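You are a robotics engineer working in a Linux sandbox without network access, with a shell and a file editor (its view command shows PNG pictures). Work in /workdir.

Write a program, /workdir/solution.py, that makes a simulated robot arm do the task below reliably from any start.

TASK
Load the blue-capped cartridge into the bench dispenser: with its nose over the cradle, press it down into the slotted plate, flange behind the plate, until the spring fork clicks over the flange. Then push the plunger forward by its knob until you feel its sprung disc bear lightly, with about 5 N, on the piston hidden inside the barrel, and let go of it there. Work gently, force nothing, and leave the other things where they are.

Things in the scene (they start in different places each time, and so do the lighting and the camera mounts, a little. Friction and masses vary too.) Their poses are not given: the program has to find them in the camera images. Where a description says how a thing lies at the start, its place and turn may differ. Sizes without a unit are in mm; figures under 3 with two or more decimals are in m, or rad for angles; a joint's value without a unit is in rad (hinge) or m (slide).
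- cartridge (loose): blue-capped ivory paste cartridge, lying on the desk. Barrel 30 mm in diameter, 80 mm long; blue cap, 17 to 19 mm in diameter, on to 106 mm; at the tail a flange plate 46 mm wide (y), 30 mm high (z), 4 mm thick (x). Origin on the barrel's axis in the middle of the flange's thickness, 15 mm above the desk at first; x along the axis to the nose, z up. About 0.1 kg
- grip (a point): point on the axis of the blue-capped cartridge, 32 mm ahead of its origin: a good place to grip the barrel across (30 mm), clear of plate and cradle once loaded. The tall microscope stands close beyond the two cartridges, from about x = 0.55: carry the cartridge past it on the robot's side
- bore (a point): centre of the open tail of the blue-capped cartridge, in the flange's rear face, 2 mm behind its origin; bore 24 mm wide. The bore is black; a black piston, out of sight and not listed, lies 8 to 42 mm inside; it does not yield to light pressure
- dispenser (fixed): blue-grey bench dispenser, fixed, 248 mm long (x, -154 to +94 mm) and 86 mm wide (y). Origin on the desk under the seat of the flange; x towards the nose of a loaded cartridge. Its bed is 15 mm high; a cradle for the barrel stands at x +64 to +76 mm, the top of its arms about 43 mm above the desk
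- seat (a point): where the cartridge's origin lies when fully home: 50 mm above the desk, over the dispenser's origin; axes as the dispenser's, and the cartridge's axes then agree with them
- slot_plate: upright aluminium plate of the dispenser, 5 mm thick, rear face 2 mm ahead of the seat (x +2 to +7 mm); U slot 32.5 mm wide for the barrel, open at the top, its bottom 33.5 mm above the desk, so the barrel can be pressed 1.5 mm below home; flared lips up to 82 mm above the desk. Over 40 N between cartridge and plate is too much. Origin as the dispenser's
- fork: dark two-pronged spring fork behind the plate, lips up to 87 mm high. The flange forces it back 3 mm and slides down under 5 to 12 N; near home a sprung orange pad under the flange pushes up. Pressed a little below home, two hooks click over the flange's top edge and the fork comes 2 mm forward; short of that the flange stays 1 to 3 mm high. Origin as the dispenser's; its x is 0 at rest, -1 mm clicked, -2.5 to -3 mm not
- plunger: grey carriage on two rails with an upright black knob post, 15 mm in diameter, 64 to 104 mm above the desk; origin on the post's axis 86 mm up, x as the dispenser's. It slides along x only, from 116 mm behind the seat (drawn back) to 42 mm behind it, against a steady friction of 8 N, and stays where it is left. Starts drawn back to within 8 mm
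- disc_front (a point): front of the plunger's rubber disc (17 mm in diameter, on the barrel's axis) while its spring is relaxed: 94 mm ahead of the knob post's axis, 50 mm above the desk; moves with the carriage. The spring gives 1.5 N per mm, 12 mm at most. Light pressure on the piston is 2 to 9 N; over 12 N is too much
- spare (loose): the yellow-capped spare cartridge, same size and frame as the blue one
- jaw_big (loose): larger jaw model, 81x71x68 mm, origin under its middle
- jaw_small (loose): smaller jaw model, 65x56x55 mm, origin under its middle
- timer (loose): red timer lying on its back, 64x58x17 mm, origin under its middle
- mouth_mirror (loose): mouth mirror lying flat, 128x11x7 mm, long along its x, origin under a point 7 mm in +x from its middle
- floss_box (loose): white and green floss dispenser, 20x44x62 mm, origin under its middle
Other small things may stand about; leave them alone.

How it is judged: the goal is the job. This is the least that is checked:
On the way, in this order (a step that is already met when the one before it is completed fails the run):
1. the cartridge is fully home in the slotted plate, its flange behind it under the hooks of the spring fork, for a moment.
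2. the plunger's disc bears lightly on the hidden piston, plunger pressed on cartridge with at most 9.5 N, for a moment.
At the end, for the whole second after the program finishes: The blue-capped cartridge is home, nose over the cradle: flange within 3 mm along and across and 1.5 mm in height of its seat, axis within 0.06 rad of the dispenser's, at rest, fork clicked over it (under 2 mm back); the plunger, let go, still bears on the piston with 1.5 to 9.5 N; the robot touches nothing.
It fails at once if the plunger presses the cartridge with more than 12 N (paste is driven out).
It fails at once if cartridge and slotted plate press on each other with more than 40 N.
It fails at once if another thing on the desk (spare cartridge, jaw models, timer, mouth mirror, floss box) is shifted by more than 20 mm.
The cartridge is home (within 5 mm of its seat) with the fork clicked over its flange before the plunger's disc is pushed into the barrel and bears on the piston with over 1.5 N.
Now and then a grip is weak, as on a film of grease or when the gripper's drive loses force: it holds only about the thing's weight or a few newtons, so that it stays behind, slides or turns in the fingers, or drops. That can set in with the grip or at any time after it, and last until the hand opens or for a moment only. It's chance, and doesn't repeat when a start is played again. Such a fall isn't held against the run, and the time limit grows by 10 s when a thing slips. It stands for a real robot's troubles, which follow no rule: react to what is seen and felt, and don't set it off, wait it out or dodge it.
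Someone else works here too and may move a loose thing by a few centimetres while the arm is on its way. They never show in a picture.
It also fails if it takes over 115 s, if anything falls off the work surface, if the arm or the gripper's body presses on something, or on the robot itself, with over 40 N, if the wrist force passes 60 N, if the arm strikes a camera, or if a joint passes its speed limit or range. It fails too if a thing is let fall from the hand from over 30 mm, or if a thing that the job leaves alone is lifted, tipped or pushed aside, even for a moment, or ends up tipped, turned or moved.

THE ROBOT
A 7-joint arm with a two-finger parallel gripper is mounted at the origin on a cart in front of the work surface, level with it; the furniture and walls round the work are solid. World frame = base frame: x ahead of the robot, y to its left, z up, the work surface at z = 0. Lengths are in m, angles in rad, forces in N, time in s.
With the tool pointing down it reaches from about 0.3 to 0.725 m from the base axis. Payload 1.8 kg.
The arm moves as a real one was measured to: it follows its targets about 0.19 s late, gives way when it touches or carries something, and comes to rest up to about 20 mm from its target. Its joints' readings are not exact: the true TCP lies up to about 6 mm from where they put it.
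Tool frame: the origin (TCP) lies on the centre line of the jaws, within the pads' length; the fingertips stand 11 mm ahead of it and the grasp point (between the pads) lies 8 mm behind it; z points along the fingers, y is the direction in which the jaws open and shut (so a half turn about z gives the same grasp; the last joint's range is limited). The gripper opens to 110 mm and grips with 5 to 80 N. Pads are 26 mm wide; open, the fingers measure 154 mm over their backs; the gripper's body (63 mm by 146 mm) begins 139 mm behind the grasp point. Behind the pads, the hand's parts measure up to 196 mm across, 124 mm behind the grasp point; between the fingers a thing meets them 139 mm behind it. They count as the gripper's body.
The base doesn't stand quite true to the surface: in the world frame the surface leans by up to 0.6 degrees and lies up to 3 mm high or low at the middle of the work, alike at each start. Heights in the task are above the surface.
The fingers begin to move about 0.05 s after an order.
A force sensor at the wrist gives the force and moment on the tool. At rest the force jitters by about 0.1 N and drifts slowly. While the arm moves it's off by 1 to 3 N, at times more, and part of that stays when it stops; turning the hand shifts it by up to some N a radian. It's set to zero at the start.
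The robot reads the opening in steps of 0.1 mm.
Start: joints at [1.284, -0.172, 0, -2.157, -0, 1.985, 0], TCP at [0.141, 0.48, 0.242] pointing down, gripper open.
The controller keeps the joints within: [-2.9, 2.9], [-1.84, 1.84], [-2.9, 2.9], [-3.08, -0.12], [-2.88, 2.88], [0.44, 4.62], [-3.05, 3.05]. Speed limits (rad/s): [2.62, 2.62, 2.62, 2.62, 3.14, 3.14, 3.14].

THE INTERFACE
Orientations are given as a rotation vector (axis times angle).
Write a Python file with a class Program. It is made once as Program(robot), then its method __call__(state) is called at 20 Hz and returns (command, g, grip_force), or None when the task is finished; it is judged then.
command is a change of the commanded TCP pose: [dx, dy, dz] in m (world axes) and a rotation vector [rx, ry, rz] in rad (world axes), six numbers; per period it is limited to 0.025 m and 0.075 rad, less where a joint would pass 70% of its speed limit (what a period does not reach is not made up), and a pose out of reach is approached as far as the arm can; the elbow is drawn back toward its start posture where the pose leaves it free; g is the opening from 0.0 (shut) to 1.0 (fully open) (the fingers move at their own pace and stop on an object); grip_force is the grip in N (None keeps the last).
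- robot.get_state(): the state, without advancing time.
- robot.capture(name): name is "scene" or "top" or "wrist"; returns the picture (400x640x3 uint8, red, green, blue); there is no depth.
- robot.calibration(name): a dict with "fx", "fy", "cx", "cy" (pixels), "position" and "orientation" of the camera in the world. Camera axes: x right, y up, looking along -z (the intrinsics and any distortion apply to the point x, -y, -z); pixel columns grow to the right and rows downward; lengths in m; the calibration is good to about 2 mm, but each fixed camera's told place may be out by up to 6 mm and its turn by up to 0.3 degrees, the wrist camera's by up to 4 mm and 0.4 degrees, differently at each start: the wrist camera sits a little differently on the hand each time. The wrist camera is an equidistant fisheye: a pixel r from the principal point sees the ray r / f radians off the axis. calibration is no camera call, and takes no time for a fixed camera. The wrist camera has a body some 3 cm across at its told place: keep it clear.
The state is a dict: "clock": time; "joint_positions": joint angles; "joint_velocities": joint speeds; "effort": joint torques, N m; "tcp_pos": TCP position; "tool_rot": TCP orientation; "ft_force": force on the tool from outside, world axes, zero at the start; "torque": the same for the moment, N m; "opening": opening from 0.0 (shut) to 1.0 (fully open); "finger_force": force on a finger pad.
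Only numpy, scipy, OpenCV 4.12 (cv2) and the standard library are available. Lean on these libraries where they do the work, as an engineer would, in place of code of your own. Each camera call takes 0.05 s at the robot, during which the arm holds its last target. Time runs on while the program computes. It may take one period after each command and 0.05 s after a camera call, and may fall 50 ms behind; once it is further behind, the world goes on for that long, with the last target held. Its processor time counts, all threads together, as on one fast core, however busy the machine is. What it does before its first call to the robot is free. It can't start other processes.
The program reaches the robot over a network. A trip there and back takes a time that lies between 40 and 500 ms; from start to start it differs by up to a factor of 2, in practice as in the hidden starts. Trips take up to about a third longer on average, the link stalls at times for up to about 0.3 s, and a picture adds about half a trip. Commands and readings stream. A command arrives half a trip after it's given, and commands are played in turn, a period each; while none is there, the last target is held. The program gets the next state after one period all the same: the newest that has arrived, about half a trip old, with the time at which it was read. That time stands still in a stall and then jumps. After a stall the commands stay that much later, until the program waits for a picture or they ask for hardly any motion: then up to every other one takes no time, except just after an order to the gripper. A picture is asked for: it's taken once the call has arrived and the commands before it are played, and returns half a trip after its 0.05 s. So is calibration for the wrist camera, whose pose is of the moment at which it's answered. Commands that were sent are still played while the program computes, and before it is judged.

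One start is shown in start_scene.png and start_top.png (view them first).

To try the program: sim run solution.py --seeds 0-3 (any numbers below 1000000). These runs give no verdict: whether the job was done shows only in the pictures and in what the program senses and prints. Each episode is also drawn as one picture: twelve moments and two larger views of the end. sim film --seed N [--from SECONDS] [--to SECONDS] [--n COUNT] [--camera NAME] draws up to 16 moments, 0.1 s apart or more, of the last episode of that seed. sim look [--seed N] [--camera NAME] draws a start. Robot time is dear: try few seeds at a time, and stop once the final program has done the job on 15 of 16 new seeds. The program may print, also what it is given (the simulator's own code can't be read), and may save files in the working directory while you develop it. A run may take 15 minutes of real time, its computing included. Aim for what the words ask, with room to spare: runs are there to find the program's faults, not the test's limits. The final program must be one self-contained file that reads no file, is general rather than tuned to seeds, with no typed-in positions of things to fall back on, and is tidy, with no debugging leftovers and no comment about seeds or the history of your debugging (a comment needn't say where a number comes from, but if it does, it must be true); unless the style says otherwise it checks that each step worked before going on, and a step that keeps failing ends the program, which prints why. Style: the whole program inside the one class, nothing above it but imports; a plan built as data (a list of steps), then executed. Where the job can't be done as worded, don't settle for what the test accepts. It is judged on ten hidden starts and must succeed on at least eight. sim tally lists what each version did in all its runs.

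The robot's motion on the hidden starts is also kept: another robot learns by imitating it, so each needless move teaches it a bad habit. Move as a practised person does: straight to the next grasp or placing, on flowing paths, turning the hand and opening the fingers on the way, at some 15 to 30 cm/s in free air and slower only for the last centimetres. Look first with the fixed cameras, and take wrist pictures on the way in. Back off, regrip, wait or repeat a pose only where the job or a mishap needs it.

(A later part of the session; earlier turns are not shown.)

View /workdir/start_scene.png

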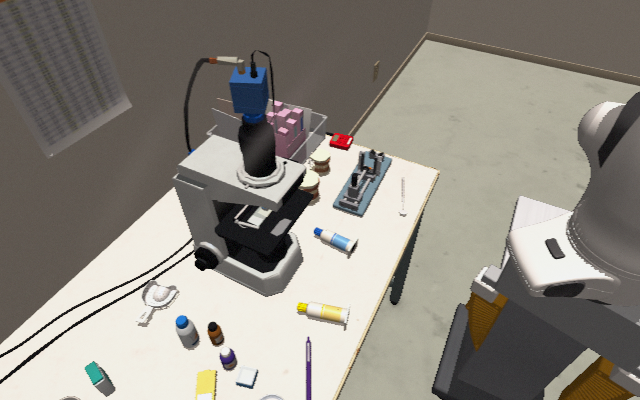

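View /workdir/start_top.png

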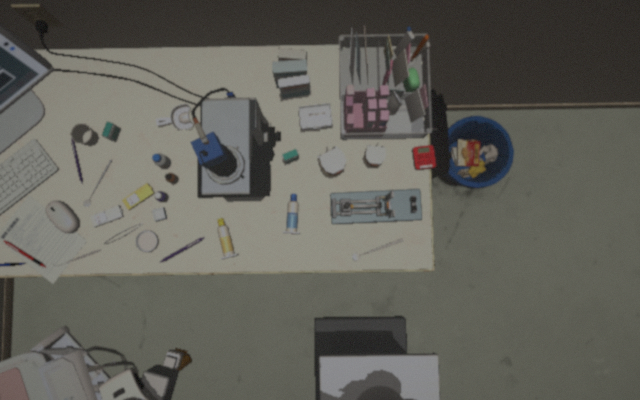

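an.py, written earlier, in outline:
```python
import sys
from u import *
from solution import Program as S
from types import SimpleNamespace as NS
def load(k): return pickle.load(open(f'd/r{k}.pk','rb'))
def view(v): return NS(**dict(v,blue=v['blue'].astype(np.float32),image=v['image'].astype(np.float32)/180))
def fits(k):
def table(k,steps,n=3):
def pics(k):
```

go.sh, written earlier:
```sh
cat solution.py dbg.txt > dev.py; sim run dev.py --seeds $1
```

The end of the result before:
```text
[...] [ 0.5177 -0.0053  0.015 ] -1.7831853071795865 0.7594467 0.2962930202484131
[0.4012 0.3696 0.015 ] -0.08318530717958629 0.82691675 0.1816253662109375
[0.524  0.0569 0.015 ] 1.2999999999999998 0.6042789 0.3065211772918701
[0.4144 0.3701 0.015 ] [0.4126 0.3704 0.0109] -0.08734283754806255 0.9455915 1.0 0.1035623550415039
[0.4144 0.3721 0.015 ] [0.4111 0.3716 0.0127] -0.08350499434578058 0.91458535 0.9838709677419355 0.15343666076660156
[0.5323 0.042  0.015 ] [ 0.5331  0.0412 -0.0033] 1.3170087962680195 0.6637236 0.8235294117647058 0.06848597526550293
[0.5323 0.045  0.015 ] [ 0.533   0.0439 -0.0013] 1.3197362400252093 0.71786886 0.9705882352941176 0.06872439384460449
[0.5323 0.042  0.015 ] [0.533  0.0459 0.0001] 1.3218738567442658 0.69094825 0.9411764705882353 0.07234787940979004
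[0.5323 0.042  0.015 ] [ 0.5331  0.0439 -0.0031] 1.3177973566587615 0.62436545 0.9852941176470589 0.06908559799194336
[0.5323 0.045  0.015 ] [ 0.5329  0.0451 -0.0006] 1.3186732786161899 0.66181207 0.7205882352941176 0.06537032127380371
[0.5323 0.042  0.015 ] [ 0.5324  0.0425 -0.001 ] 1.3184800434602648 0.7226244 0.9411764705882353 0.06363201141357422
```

```bash
cd /workdir; sh go.sh 0; python3 -c "
from an import *
fits(0);table(0,['grasp','seat','push','withdraw']);sheet(pics(0))"
```

View /workdir/m.png

```text
seed 0: ran (29.64 s, 0.53 s of it while the program computed)
  peaks (forces smoothed over 0.04 s; joint_speed as a share of its limit): {'wrist_N': 27.32, 'joint_speed': 0.57}
  printed:
    log 0 trip 0.13 mount [  66.5   22.7 -209.4]
seed 0 drawn, picture: /workdir/pics/film_3_0.png
1 run
  0 survey find [407.2 372.6  15. ] [ 0.     0.    -0.083] 0.81
  0 survey find [517.7  -5.3  15. ] [ 0.     0.    -1.783] 0.76
  1 reach find [414.4 375.1  15. ] [ 0.     0.    -0.083] 0.94
  1 reach cartridge_outline [410.6 375.1  14.2] [-0.    -0.001 -0.08 ] 1.0
  2 carry cartridge_outline [516.   -2.4 115. ] [ 0.    -0.009 -1.798] 0.73
  2 carry find [520.6 -12.5  15. ] [ 0.     0.    -1.808] 0.57
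  2 carry bed_outline [520.1  -8.   -1.6] [ 0.    -0.    -1.824] 0.96
  48  3.83 grasp ref  441.8  370.3   70.1 | is  441.6  372.4   69.7 | e  -0.2  -2.4   3.1   7 -11 -13 | F  -7.1  -5.7  -0.2 | ld 0 gap 70.0 ff 0
  51  3.98 grasp ref  443.1  371.3   58.0 | is  441.7  372.4   69.7 | e   0.2  -2.1   0.5   7 -11 -13 | F  -6.9  -5.7  -0.0 | ld 0 gap 70.0 ff 0
  54  4.12 grasp ref  444.0  372.0   42.6 | is  441.7  372.6   69.7 | e   0.2  -2.3   0.5   7 -11 -13 | F  -7.0  -5.9  -0.1 | ld 0 gap 58.3 ff 0
  57  4.27 grasp ref  444.4  372.3   27.7 | is  443.0  373.9   68.0 | e  -0.7  -3.3  -1.3   3  -7 -13 | F  -6.4  -5.9   0.9 | ld 0 gap 56.1 ff 0
  60  4.42 grasp ref  444.5  372.4   17.5 | is  443.7  373.7   56.0 | e  -0.2  -2.2  -2.9   0  -2 -12 | F  -7.2  -5.4   0.4 | ld 0 gap 56.0 ff 0
  63  4.57 grasp ref  444.5  372.4   15.2 | is  443.3  372.3   38.9 | e   0.9  -0.2  -1.6   2  -1 -11 | F  -6.3  -5.4  -0.6 | ld 0 gap 56.0 ff 0
  66  4.72 grasp ref  444.5  372.4   15.2 | is  443.0  371.2   20.7 | e   1.5   1.1  -0.6   3  -1  -9 | F  -6.8  -5.5  -0.6 | ld 0 gap 56.0 ff 0
  69  4.88 grasp ref  444.5  372.4   15.2 | is  443.4  371.3   13.0 | e   1.1   1.1   2.2   2  -1  -8 | F -10.4  -9.1   7.2 | ld 0 gap 56.0 ff 3
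  72  5.03 grasp ref  444.5  372.4   15.2 | is  444.3  371.5   13.4 | e   0.2   0.9   1.8  -0   1  -6 | F  -7.4  -6.3   1.4 | ld 0 gap 26.9 ff 61
  75  5.17 grasp ref  444.5  372.4   15.2 | is  444.2  371.6   13.4 | e   0.3   0.8   1.8  -1   1   0 | F  -7.2  -6.5   2.0 | ld 0 gap 26.9 ff 61
 135  8.68 seat  ref   -0.7   -1.4  115.9 | is   -3.8   -4.5  117.0 | e   3.1   2.9   0.9  -1  -3   5 | F   0.1  -0.5  -1.2 | ld 0 gap 26.9 ff 61
 138  8.83 seat  ref   -0.9   -0.3  109.8 | is   -3.1   -4.2  117.0 | e   2.4   2.7   0.9  -2  -3   6 | F  -0.0  -0.5  -1.1 | ld 0 gap 26.9 ff 61
 141  8.98 seat  ref   -1.0   -0.0  108.0 | is   -3.2   -4.3  116.8 | e   2.6   2.8   1.1  -1  -4   7 | F   0.2  -0.7  -0.4 | ld 0 gap 26.9 ff 61
 144  9.13 seat  ref   -1.0   -0.0  108.0 | is   -3.9   -2.8  114.5 | e   3.1   2.0  -0.5  -1  -6   7 | F  -0.1  -0.5  -0.2 | ld 0 gap 26.9 ff 61
 147  9.28 seat  ref   -1.0   -0.0  108.0 | is   -3.2   -0.3  108.4 | e   2.2   0.5  -0.2   0  -5   6 | F   0.1   0.0  -0.7 | ld 0 gap 26.9 ff 61
 150  9.43 seat  ref   -1.0   -0.0  108.0 | is   -1.6   -0.6  104.0 | e   0.6   0.9   4.1   5  -3   9 | F   0.1  -0.4  -1.3 | ld 0 gap 26.9 ff 61
 153  9.57 seat  ref   -1.0   -0.0  108.0 | is   -1.5   -0.5  103.9 | e   0.5   0.8   4.2   5  -3   9 | F   0.1  -0.3  -1.1 | ld 0 gap 26.9 ff 61
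 156  9.73 seat  ref   -1.0   -0.0  108.0 | is   -1.3    0.1  104.3 | e   0.3   0.2   3.8   4  -3  10 | F   0.3  -0.3  -1.0 | ld 0 gap 26.9 ff 61
 159  9.88 seat  ref   -1.0   -0.0  108.0 | is   -1.1    0.7  104.7 | e   0.1  -0.3   3.4   3  -4  11 | F   0.5  -0.3  -1.0 | ld 0 gap 26.9 ff 61
 162 10.03 seat  ref   -1.0   -0.0  108.0 | is   -1.4    1.6  105.4 | e   0.4  -1.2   2.7   2  -4  11 | F  -0.1  -0.6  -1.2 | ld 0 gap 26.9 ff 61
 165 10.18 seat  ref   -1.0   -0.0  108.0 | is   -1.8    2.6  106.3 | e   0.8  -2.3   1.8  -0  -5  10 | F   0.0   0.0   0.0 | ld 0 gap 26.9 ff 61
 168 10.33 seat  ref   -1.0   -0.0  103.5 | is   -2.1    2.1  107.7 | e   1.1  -1.9   0.5   0  -5   7 | F   0.3   0.1  -0.1 | ld 0 gap 26.9 ff 61
 171 10.48 seat  ref   -1.0   -0.0   99.0 | is   -2.2    1.2  109.1 | e   1.2  -1.0  -0.9   2  -6   4 | F  -0.1  -0.0   0.1 | ld 0 gap 26.9 ff 61
 174 10.63 seat  ref   -1.0   -0.0   94.5 | is   -2.3    0.8  110.2 | e   1.3  -0.7  -3.5   2  -6   2 | F   0.4  -0.2   0.5 | ld 0 gap 26.9 ff 61
 177 10.78 seat  ref   -1.0   -0.0   90.0 | is   -2.1   -0.5  109.2 | e   1.1   0.5  -7.0   4  -6  -0 | F   0.7  -0.4   0.7 | ld 2 gap 26.9 ff 61
 180 10.93 seat  ref   -1.0   -0.0   85.5 | is   -1.4   -2.4  105.1 | e   0.4   2.3  -7.5   4  -4  -2 | F   0.6  -0.2  -0.3 | ld 3 gap 26.9 ff 61
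 183 11.08 seat  ref   -1.0   -0.0   81.0 | is   -1.1   -0.9  100.5 | e   0.1   0.8  -7.4  -2  -4  -3 | F   1.2  -1.9   7.2 | ld 5 gap 26.9 ff 60
 186 11.23 seat  ref   -1.0   -0.0   76.5 | is   -1.3    0.9  100.3 | e   0.3  -1.0 -11.7  -8  -4  -3 | F   0.8  -2.1   8.5 | ld 6 gap 26.9 ff 60
 189 11.38 seat  ref   -1.0   -0.0   72.0 | is   -1.2    1.7   99.1 | e   0.2  -1.8 -15.0 -13  -5  -4 | F   1.6  -2.3  11.2 | ld 7 gap 26.9 ff 60
 192 11.53 seat  ref   -1.0   -0.0   67.5 | is   -0.4    1.9   95.8 | e  -0.6  -2.0 -16.2 -15  -4  -3 | F   1.9  -2.0  13.8 | ld 7 gap 26.9 ff 60
 195 11.68 seat  ref   -1.0   -0.0   63.0 | is    0.4    2.0   91.5 | e  -1.4  -2.0 -16.4 -15  -3  -2 | F   2.4  -1.4  15.5 | ld 7 gap 26.9 ff 60
 198 11.83 seat  ref   -1.0   -0.0   58.5 | is    1.2    2.2   85.6 | e  -2.2  -2.2 -15.0 -13  -1  -1 | F   3.0  -1.4  14.3 | ld 7 gap 27.0 ff 60
 201 11.98 seat  ref   -1.0   -0.0   54.0 | is    3.4    1.9   78.7 | e  -4.4  -1.8 -12.8  -8   2   2 | F   5.0   1.0   5.3 | ld 7 gap 27.0 ff 60
 204 12.12 seat  ref   -1.0   -0.0   49.5 | is    4.5   -0.6   66.1 | e  -5.4   0.7  -4.7   2   5   3 | F   4.1  -1.1  17.0 | ld 7 gap 27.0 ff 60
 207 12.27 seat  ref   -1.0   -0.0   49.5 | is    3.4   -1.0   64.1 | e  -4.3   1.0  -7.3   3   5   0 | F   2.8  -1.2  13.1 | ld 8 gap 27.0 ff 60
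 210 12.43 seat  ref   -1.0   -0.0   49.5 | is    3.4   -1.1   64.0 | e  -4.4   1.1 -11.6   3   5  -0 | F   2.4  -2.3  16.2 | ld 9 gap 27.0 ff 60
 213 12.58 seat  ref   -1.0   -0.0   49.5 | is    3.4   -1.1   63.9 | e  -4.4   1.0 -14.5   3   4  -1 | F   2.4  -3.0  18.9 | ld 10 gap 27.0 ff 60
 216 12.73 seat  ref   -1.0   -0.0   49.5 | is    3.4   -1.1   63.9 | e  -4.4   1.0 -14.5   4   4  -1 | F   2.4  -3.1  18.5 | ld 11 gap 27.0 ff 60
 219 12.88 seat  ref   -1.0   -0.0   49.5 | is    3.4   -1.1   63.9 | e  -4.4   1.0 -14.5   4   4  -1 | F   2.2  -2.8  19.1 | ld 13 gap 27.0 ff 60
 222 13.03 seat  ref   -1.0   -0.0   49.5 | is    3.4   -1.1   63.8 | e  -4.4   1.1 -14.5   4   3  -1 | F   2.2  -2.6  20.1 | ld 14 gap 27.0 ff 60
 225 13.18 seat  ref   -1.0   -0.0   49.5 | is    3.4   -1.2   63.8 | e  -4.4   1.1 -14.3   4   3  -1 | F   2.1  -3.0  22.1 | ld 15 gap 27.0 ff 60
 228 13.33 seat  ref   -1.0   -0.0   49.5 | is    3.4   -1.2   63.6 | e  -4.4   1.2 -14.2   3   3  -1 | F   2.4  -3.3  23.5 | ld 16 gap 27.0 ff 60
 231 13.48 seat  ref   -1.0   -0.0   49.5 | is    3.3   -1.2   63.5 | e  -4.3   1.2 -14.1   3   2  -1 | F   2.1  -3.6  24.3 | ld 17 gap 27.0 ff 60
 234 13.63 seat  ref   -1.0   -0.0   49.5 | is    2.9   -1.4   61.9 | e  -3.9   1.3 -12.5   2   2  -2 | F   0.4  -0.2  16.0 | ld 19 gap 27.0 ff 60
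 237 13.78 seat  ref   -1.0   -0.0   49.5 | is    1.2   -1.8   57.4 | e  -2.2   1.6  -8.0  -1   2  -6 | F   0.9  -1.1  22.9 | ld 20 gap 26.9 ff 60
 240 13.93 seat  ref   -1.0   -0.0   49.5 | is    1.2   -1.8   57.1 | e  -2.2   1.7  -7.7  -1   1  -6 | F   0.2  -1.3  23.8 | ld 21 gap 26.9 ff 60
 243 14.08 seat  ref   -1.0   -0.0   49.5 | is    1.2   -1.9   56.9 | e  -2.2   1.7  -7.4  -2   1  -6 | F   0.0  -1.1  24.3 | ld 22 gap 26.9 ff 60
 246 14.22 seat  ref   -1.0   -0.0   49.5 | is    1.1   -2.0   56.3 | e  -2.1   1.8  -6.9  -3   1  -6 | F   0.3  -0.6  24.0 | ld 23 gap 26.9 ff 60
 249 14.38 seat  ref   -1.0   -0.0   49.5 | is    0.8   -2.1   54.5 | e  -1.8   1.9  -5.0  -3   1  -6 | F   0.2   0.3  22.9 | ld 25 gap 26.9 ff 60
 252 14.53 seat  ref   -1.0   -0.0   49.5 | is    0.4   -2.2   51.0 | e  -1.4   2.0  -1.6  -2   1  -7 | F  -0.8   1.3  22.4 | ld 26 gap 26.9 ff 60
 255 14.68 seat  ref   -1.0   -0.0   49.5 | is    0.2   -2.3   49.6 | e  -1.2   2.0  -0.1  -1   1  -7 | F  -0.5   0.7  24.8 | ld 26 gap 26.9 ff 60
 258 14.82 seat  ref   -1.0   -0.0   49.5 | is    0.2   -2.3   49.5 | e  -1.2   2.1  -0.1  -1   1  -6 | F  -0.3   0.6  26.6 | ld 26 gap 26.9 ff 60
 261 14.98 seat  ref   -1.0   -0.0   49.5 | is    0.2   -2.2   49.5 | e  -1.2   2.1  -0.0  -1   1  -4 | F  -0.1   0.6  27.8 | ld 26 gap 26.9 ff 60
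 264 15.62 seat  ref   -1.0   -0.0   49.5 | is    0.2   -2.1   49.5 | e  -1.2   2.1   0.0  -1   1  -1 | F  -0.1   0.5  28.2 | ld 19 gap 26.9 ff 60
 267 15.77 seat  ref   -1.0   -0.0   49.5 | is    0.2   -2.1   49.5 | e  -1.2   2.0   0.0  -1   1  -1 | F   0.2   0.5  28.4 | ld 10 gap 26.9 ff 60
 270 15.93 seat  ref   -1.0   -0.0   49.5 | is    0.2   -2.1   49.5 | e  -1.2   2.0  -0.0  -1   1  -1 | F   0.1   0.3  27.8 | ld 0 gap 26.9 ff 60
 273 16.51 seat  ref   -1.0   -0.0   49.5 | is    3.0   -0.6   52.0 | e  -4.0   0.9  -2.5   4  -0   7 | F   2.1  -0.4  -0.2 | ld 0 gap 26.9 ff 60
 276 16.66 seat  ref   -1.0   -0.0   49.5 | is    3.0   -0.6   52.0 | e  -4.0   0.9  -2.5   4  -0   7 | F   2.2  -0.3  -0.1 | ld 0 gap 26.9 ff 60
 279 17.26 push  ref   31.6   -0.6   51.8 | is   30.4   -0.3   55.0 | e   1.2  -0.3  -3.9   1  -2   1 | F   0.3  -0.3   1.1 | ld 0 gap 56.0 ff 0
 282 17.41 push  ref   31.6   -0.6   61.2 | is   30.3   -0.4   55.0 | e   1.3  -0.3  -1.3   1  -2   1 | F   0.4  -0.0   0.9 | ld 0 gap 56.0 ff 0
 285 17.56 push  ref   31.2   -0.6   80.2 | is   30.3   -0.4   55.0 | e   1.3  -0.3  -1.3   1  -2   1 | F   0.7  -0.3   0.9 | ld 0 gap 56.0 ff 0
 288 17.71 push  ref   28.3   -0.6  106.5 | is   30.2    0.2   55.4 | e   1.4  -0.9   1.5   0  -2   1 | F   0.5  -0.9   0.4 | ld 0 gap 56.0 ff 0
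 291 17.86 push  ref   13.6   -0.6  134.2 | is   29.7    0.9   63.0 | e   1.8  -1.5   3.6   6  -3   2 | F  -0.4  -0.2  -0.7 | ld 0 gap 56.0 ff 0
 294 18.01 push  ref  -17.9   -0.5  149.4 | is   28.5    2.1   83.9 | e   2.3  -2.7   4.3  11  -5   3 | F   0.1  -0.6  -0.3 | ld 0 gap 56.0 ff 0
 297 18.16 push  ref  -54.3   -0.3  153.8 | is   23.9    3.2  114.5 | e   1.6  -3.9   1.7  10  -9   4 | F   1.6  -0.5  -0.2 | ld 0 gap 36.2 ff 0
 300 18.31 push  ref  -90.3   -0.2  152.3 | is    7.2    3.4  146.9 | e  -2.8  -3.9  -6.0   5 -12   5 | F   2.7   0.0   2.5 | ld 0 gap 2.1 ff 0
 303 18.46 push  ref -122.5   -0.1  144.3 | is  -29.8    1.4  165.9 | e  -0.1  -1.8 -14.2  -4 -13   3 | F   0.9   0.1   2.4 | ld 0 gap 0.4 ff 0
 306 18.60 push  ref -142.2   -0.0  124.8 | is  -69.3   -3.9  169.0 | e   2.8   3.6 -15.1  -6 -12  -1 | F  -0.8  -2.2   1.5 | ld 0 gap 0.4 ff 0
 309 18.76 push  ref -145.8   -0.0  103.5 | is -106.8   -7.5  162.5 | e   5.2   7.3 -12.0  -2  -7  -3 | F  -0.4  -0.3   2.4 | ld 0 gap 0.4 ff 0
 312 18.90 push  ref -146.0    0.0   90.6 | is -133.5   -7.5  150.8 | e   2.3   7.5 -11.6   2  -1  -2 | F  -1.0  -0.1   1.6 | ld 0 gap 0.4 ff 0
 315 19.04 push  ref -146.0   -0.0   88.0 | is -151.4   -4.3  129.6 | e   7.0   4.3 -12.6  -3  -1  -1 | F  -0.4  -1.0   1.4 | ld 0 gap 0.4 ff 0
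 318 19.21 push  ref -146.0   -0.0   88.0 | is -153.3   -1.7   99.1 | e   7.4   1.7  -1.0   3  -0   1 | F  -0.3  -0.4   0.7 | ld 0 gap 0.4 ff 0
 321 19.36 push  ref -146.0   -0.0   88.0 | is -148.1   -0.0   82.3 | e   2.1   0.0   5.7   7   2   8 | F   1.3  -0.5  -1.8 | ld 0 gap 0.4 ff 0
 324 19.51 push  ref -146.0   -0.0   88.0 | is -145.3    1.8   80.3 | e  -0.7  -1.8   7.7   6   3  14 | F   0.3   0.2   1.2 | ld 0 gap 0.4 ff 0
 327 19.66 push  ref -146.0   -0.0   88.0 | is -144.3    3.1   80.6 | e  -1.7  -3.1   7.4   4   3  14 | F  -0.6  -0.5   1.2 | ld 0 gap 0.4 ff 0
 330 19.81 push  ref -146.0   -0.0   88.0 | is -143.0    4.3   81.7 | e  -3.0  -4.3   6.3   2   2   8 | F   0.3  -0.0   0.5 | ld 0 gap 0.4 ff 0
 333 19.95 push  ref -146.0   -0.0   88.0 | is -142.7    6.0   85.0 | e  -3.3  -6.0   3.0  -3   0   4 | F   0.8  -0.3   1.0 | ld 0 gap 0.4 ff 0
 336 20.11 push  ref -146.0   -0.0   88.0 | is -143.1    7.1   89.2 | e  -2.9  -7.1  -1.2 -10  -2  -0 | F   0.5   0.3   1.1 | ld 0 gap 0.4 ff 0
 339 20.71 push  ref -146.0   -0.0   88.0 | is -143.7    0.0   93.8 | e  -2.3  -0.0  -5.8  -3   6  -9 | F   0.0   0.0   0.0 | ld 0 gap 0.4 ff 0
 342 20.85 push  ref -144.2   -0.0   88.0 | is -143.8   -0.5   93.5 | e  -1.0   0.5  -5.5  -2   6 -10 | F   0.4  -0.2   0.8 | ld 0 gap 0.4 ff 0
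 345 21.01 push  ref -142.4    0.0   88.0 | is -143.5   -0.4   93.4 | e  -0.1   0.4  -5.4  -2   6  -9 | F   0.3  -0.4   0.5 | ld 0 gap 0.4 ff 0
 348 21.16 push  ref -140.6   -0.0   88.0 | is -143.2   -0.6   93.2 | e   0.2   0.6  -5.2  -1   6  -8 | F   0.1  -0.1   0.7 | ld 0 gap 0.4 ff 0
 351 21.31 push  ref -138.8   -0.0   88.0 | is -141.1   -1.2   92.0 | e  -0.1   1.2  -4.0   2   6  -5 | F   0.1  -0.9   0.2 | ld 1 gap 0.4 ff 0
 354 21.46 push  ref -137.0   -0.0   88.0 | is -139.0   -0.6   90.4 | e   0.2   0.6  -2.4   1   3  -3 | F  -0.1  -0.5   0.1 | ld 2 gap 0.4 ff 0
 357 21.61 push  ref -135.2   -0.0   88.0 | is -137.1   -0.2   88.8 | e   0.1   0.2  -0.8   1   2  -1 | F   0.1  -0.2   0.1 | ld 4 gap 0.4 ff 0
 360 21.76 push  ref -133.4   -0.0   88.0 | is -133.9   -0.2   87.4 | e  -0.1   0.2   0.6   2   3   1 | F  -0.7  -0.1   0.8 | ld 5 gap 0.4 ff 0
 363 21.90 push  ref -131.6   -0.0   88.0 | is -131.1   -0.1   87.0 | e  -1.1   0.1   1.0   3   1   3 | F  -3.2  -0.2  -0.4 | ld 7 gap 0.4 ff 2
 366 22.06 push  ref -129.8    0.0   88.0 | is -130.9   -0.1   87.0 | e  -0.1   0.1   1.0   2  -1   3 | F  -5.3  -0.4   0.3 | ld 8 gap 0.4 ff 3
 369 22.21 push  ref -128.0    0.0   88.0 | is -130.8   -0.1   87.0 | e  -0.2   0.1   1.0   2  -4   3 | F  -7.6  -0.4  -0.1 | ld 8 gap 0.4 ff 4
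 372 22.36 push  ref -126.2   -0.0   88.0 | is -129.1   -0.0   87.0 | e  -0.1   0.0   1.0   1  -4   3 | F  -8.8  -1.0   0.5 | ld 8 gap 0.4 ff 4
 375 22.51 push  ref -124.4   -0.0   88.0 | is -124.4    0.0   87.0 | e  -0.6  -0.0   1.0   2  -2   4 | F  -8.1  -0.9   0.7 | ld 8 gap 0.4 ff 4
 378 22.66 push  ref -122.6   -0.0   88.0 | is -120.5    0.0   87.0 | e  -2.7  -0.0   1.0   3  -1   4 | F  -7.4  -0.5   0.2 | ld 8 gap 0.4 ff 4
 381 22.81 push  ref -120.8    0.0   88.0 | is -118.4    0.0   87.0 | e  -3.0  -0.0   1.0   3  -0   4 | F  -8.0  -0.4   0.1 | ld 8 gap 0.4 ff 4
 384 22.96 push  ref -119.0   -0.0   88.0 | is -117.6    0.1   87.0 | e  -2.0  -0.1   1.0   2  -0   2 | F  -8.8  -0.6   0.1 | ld 8 gap 0.4 ff 4
 387 23.10 push  ref -117.2    0.0   88.0 | is -117.3    0.0   87.0 | e  -0.5  -0.0   1.0   0  -1   1 | F  -9.0  -0.4   0.3 | ld 8 gap 0.4 ff 5
 390 23.25 push  ref -115.4   -0.0   88.0 | is -116.7    0.0   87.0 | e   0.1  -0.0   1.0  -1  -1  -1 | F  -9.4  -0.5   0.2 | ld 8 gap 0.4 ff 5
 393 23.41 push  ref -113.6    0.0   88.0 | is -115.7    0.1   87.0 | e   0.3  -0.1   1.0  -2  -1  -2 | F  -9.6  -0.6  -0.0 | ld 8 gap 0.4 ff 5
 396 23.56 push  ref -111.8   -0.0   88.0 | is -114.8    0.1   87.0 | e  -0.0  -0.1   1.0  -3  -2  -3 | F -10.2  -0.2  -0.1 | ld 8 gap 0.4 ff 5
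 399 23.70 push  ref -110.0   -0.0   88.0 | is -114.3    0.1   87.0 | e   0.1  -0.1   1.0  -4  -3  -3 | F -10.2  -0.5   0.0 | ld 8 gap 0.4 ff 5
 402 23.86 push  ref -108.2    0.0   88.0 | is -113.9    0.1   87.0 | e   0.9  -0.1   1.0  -4  -4  -4 | F -10.8  -0.2  -0.5 | ld 8 gap 0.4 ff 6
 405 24.01 push  ref -106.4   -0.0   88.0 | is -113.4    0.1   87.1 | e   2.2  -0.1   0.9  -4  -5  -3 | F -11.3  -0.5  -0.7 | ld 8 gap 0.4 ff 6
 408 24.14 push  ref -105.8    0.0   88.0 | is -113.0    0.1   87.1 | e   3.6  -0.1   0.9  -3  -6  -3 | F -11.9   0.0  -1.1 | ld 8 gap 0.4 ff 6
 411 24.31 push  ref -105.8    0.0   88.0 | is -112.6    0.1   87.1 | e   5.0  -0.1   0.9  -3  -7  -2 | F -12.2   0.1  -1.1 | ld 8 gap 0.4 ff 6
 414 24.46 push  ref -105.8    0.0   88.0 | is -112.1    0.1   87.1 | e   6.3  -0.1   0.9  -2  -7  -2 | F -12.5  -0.1  -1.1 | ld 8 gap 0.4 ff 7
 417 24.61 push  ref -105.8    0.0   88.0 | is -112.1    0.1   87.1 | e   6.3  -0.1   0.9  -2  -7  -2 | F -12.8  -0.0  -0.9 | ld 8 gap 0.4 ff 7
 420 24.76 push  ref -105.8    0.0   88.0 | is -112.1    0.1   87.1 | e   6.3  -0.1   0.9  -2  -7  -2 | F -12.8  -0.4  -1.1 | ld 8 gap 0.4 ff 7
 423 24.91 push  ref -105.8    0.0   88.0 | is -112.1    0.1   87.1 | e   6.3  -0.1   0.9  -2  -7  -2 | F -12.7  -0.2  -1.0 | ld 8 gap 0.4 ff 7
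 426 25.06 push  ref -105.8    0.0   88.0 | is -112.1    0.1   87.1 | e   6.3  -0.1   0.9  -2  -7  -2 | F -12.7   0.5  -2.0 | ld 8 gap 0.4 ff 7
 429 25.21 push  ref -105.8    0.0   88.0 | is -112.1    0.0   87.1 | e   6.3  -0.0   0.9  -2  -7  -1 | F -12.8   0.7  -2.3 | ld 8 gap 0.4 ff 7
 432 25.35 push  ref -105.8    0.0   88.0 | is -112.1    0.0   87.1 | e   6.3  -0.0   0.9  -2  -7   0 | F -12.4   0.6  -2.6 | ld 8 gap 0.4 ff 6
 435 25.51 push  ref -105.8    0.0   88.0 | is -112.1    0.1   87.1 | e   6.3  -0.1   0.9  -1  -6   1 | F -12.1   0.9  -1.9 | ld 8 gap 0.4 ff 6
 438 26.09 withd ref -105.8    0.0   88.0 | is -112.1    0.1   87.1 | e   6.3  -0.1   0.9   2  -3   3 | F -11.8   0.8  -1.6 | ld 6 gap 0.4 ff 6
 441 26.25 withd ref -105.8    0.0   88.0 | is -112.1    0.1   87.1 | e   6.3  -0.1   0.9   2  -3   3 | F -12.0   0.9  -1.6 | ld 3 gap 0.4 ff 6
 444 26.41 withd ref -105.8    0.0   88.0 | is -112.1    0.1   87.1 | e   6.3  -0.1   0.9   2  -3   3 | F -11.6   0.8  -1.8 | ld 0 gap 0.4 ff 6
 447 26.55 withd ref -113.8    0.0   88.7 | is -112.3    0.0   87.1 | e   2.8   0.0   1.0   2  -2   2 | F  -8.2   1.3  -2.3 | ld 0 gap 0.4 ff 4
 450 26.70 withd ref -129.4    0.1   99.0 | is -112.6   -0.0   87.2 | e  -1.2   0.0   1.5   1  -0   2 | F  -4.9   0.8  -1.4 | ld 0 gap 0.4 ff 3
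 453 26.86 withd ref -136.2    0.0  120.7 | is -112.9   -0.1   87.3 | e  -0.9   0.1   1.3  -0   2   1 | F  -1.1   0.1  -0.3 | ld 0 gap 0.4 ff 1
 456 26.92 withd ref -136.5    0.0  140.0 | is -113.1   -0.5   87.7 | e  -6.0   0.6   2.6   1   4   1 | F   0.6   0.0   0.0 | ld 0 gap 0.4 ff 0
 459 27.16 withd ref -135.8    0.0  148.0 | is -129.7   -3.9  100.5 | e  -3.2   3.9   5.3   9  14   1 | F   1.0  -0.5  -0.1 | ld 0 gap 0.4 ff 0
 462 27.30 withd ref -135.8    0.0  148.0 | is -142.7   -2.2  115.4 | e   6.0   2.3  12.6   6  12  -3 | F  -0.5   0.3   0.2 | ld 0 gap 0.4 ff 0
 465 27.46 withd ref -135.8    0.0  148.0 | is -144.4   -1.6  125.1 | e   8.2   1.6  19.1   7  14  -3 | F   0.4  -0.5  -0.1 | ld 0 gap 0.4 ff 0
```

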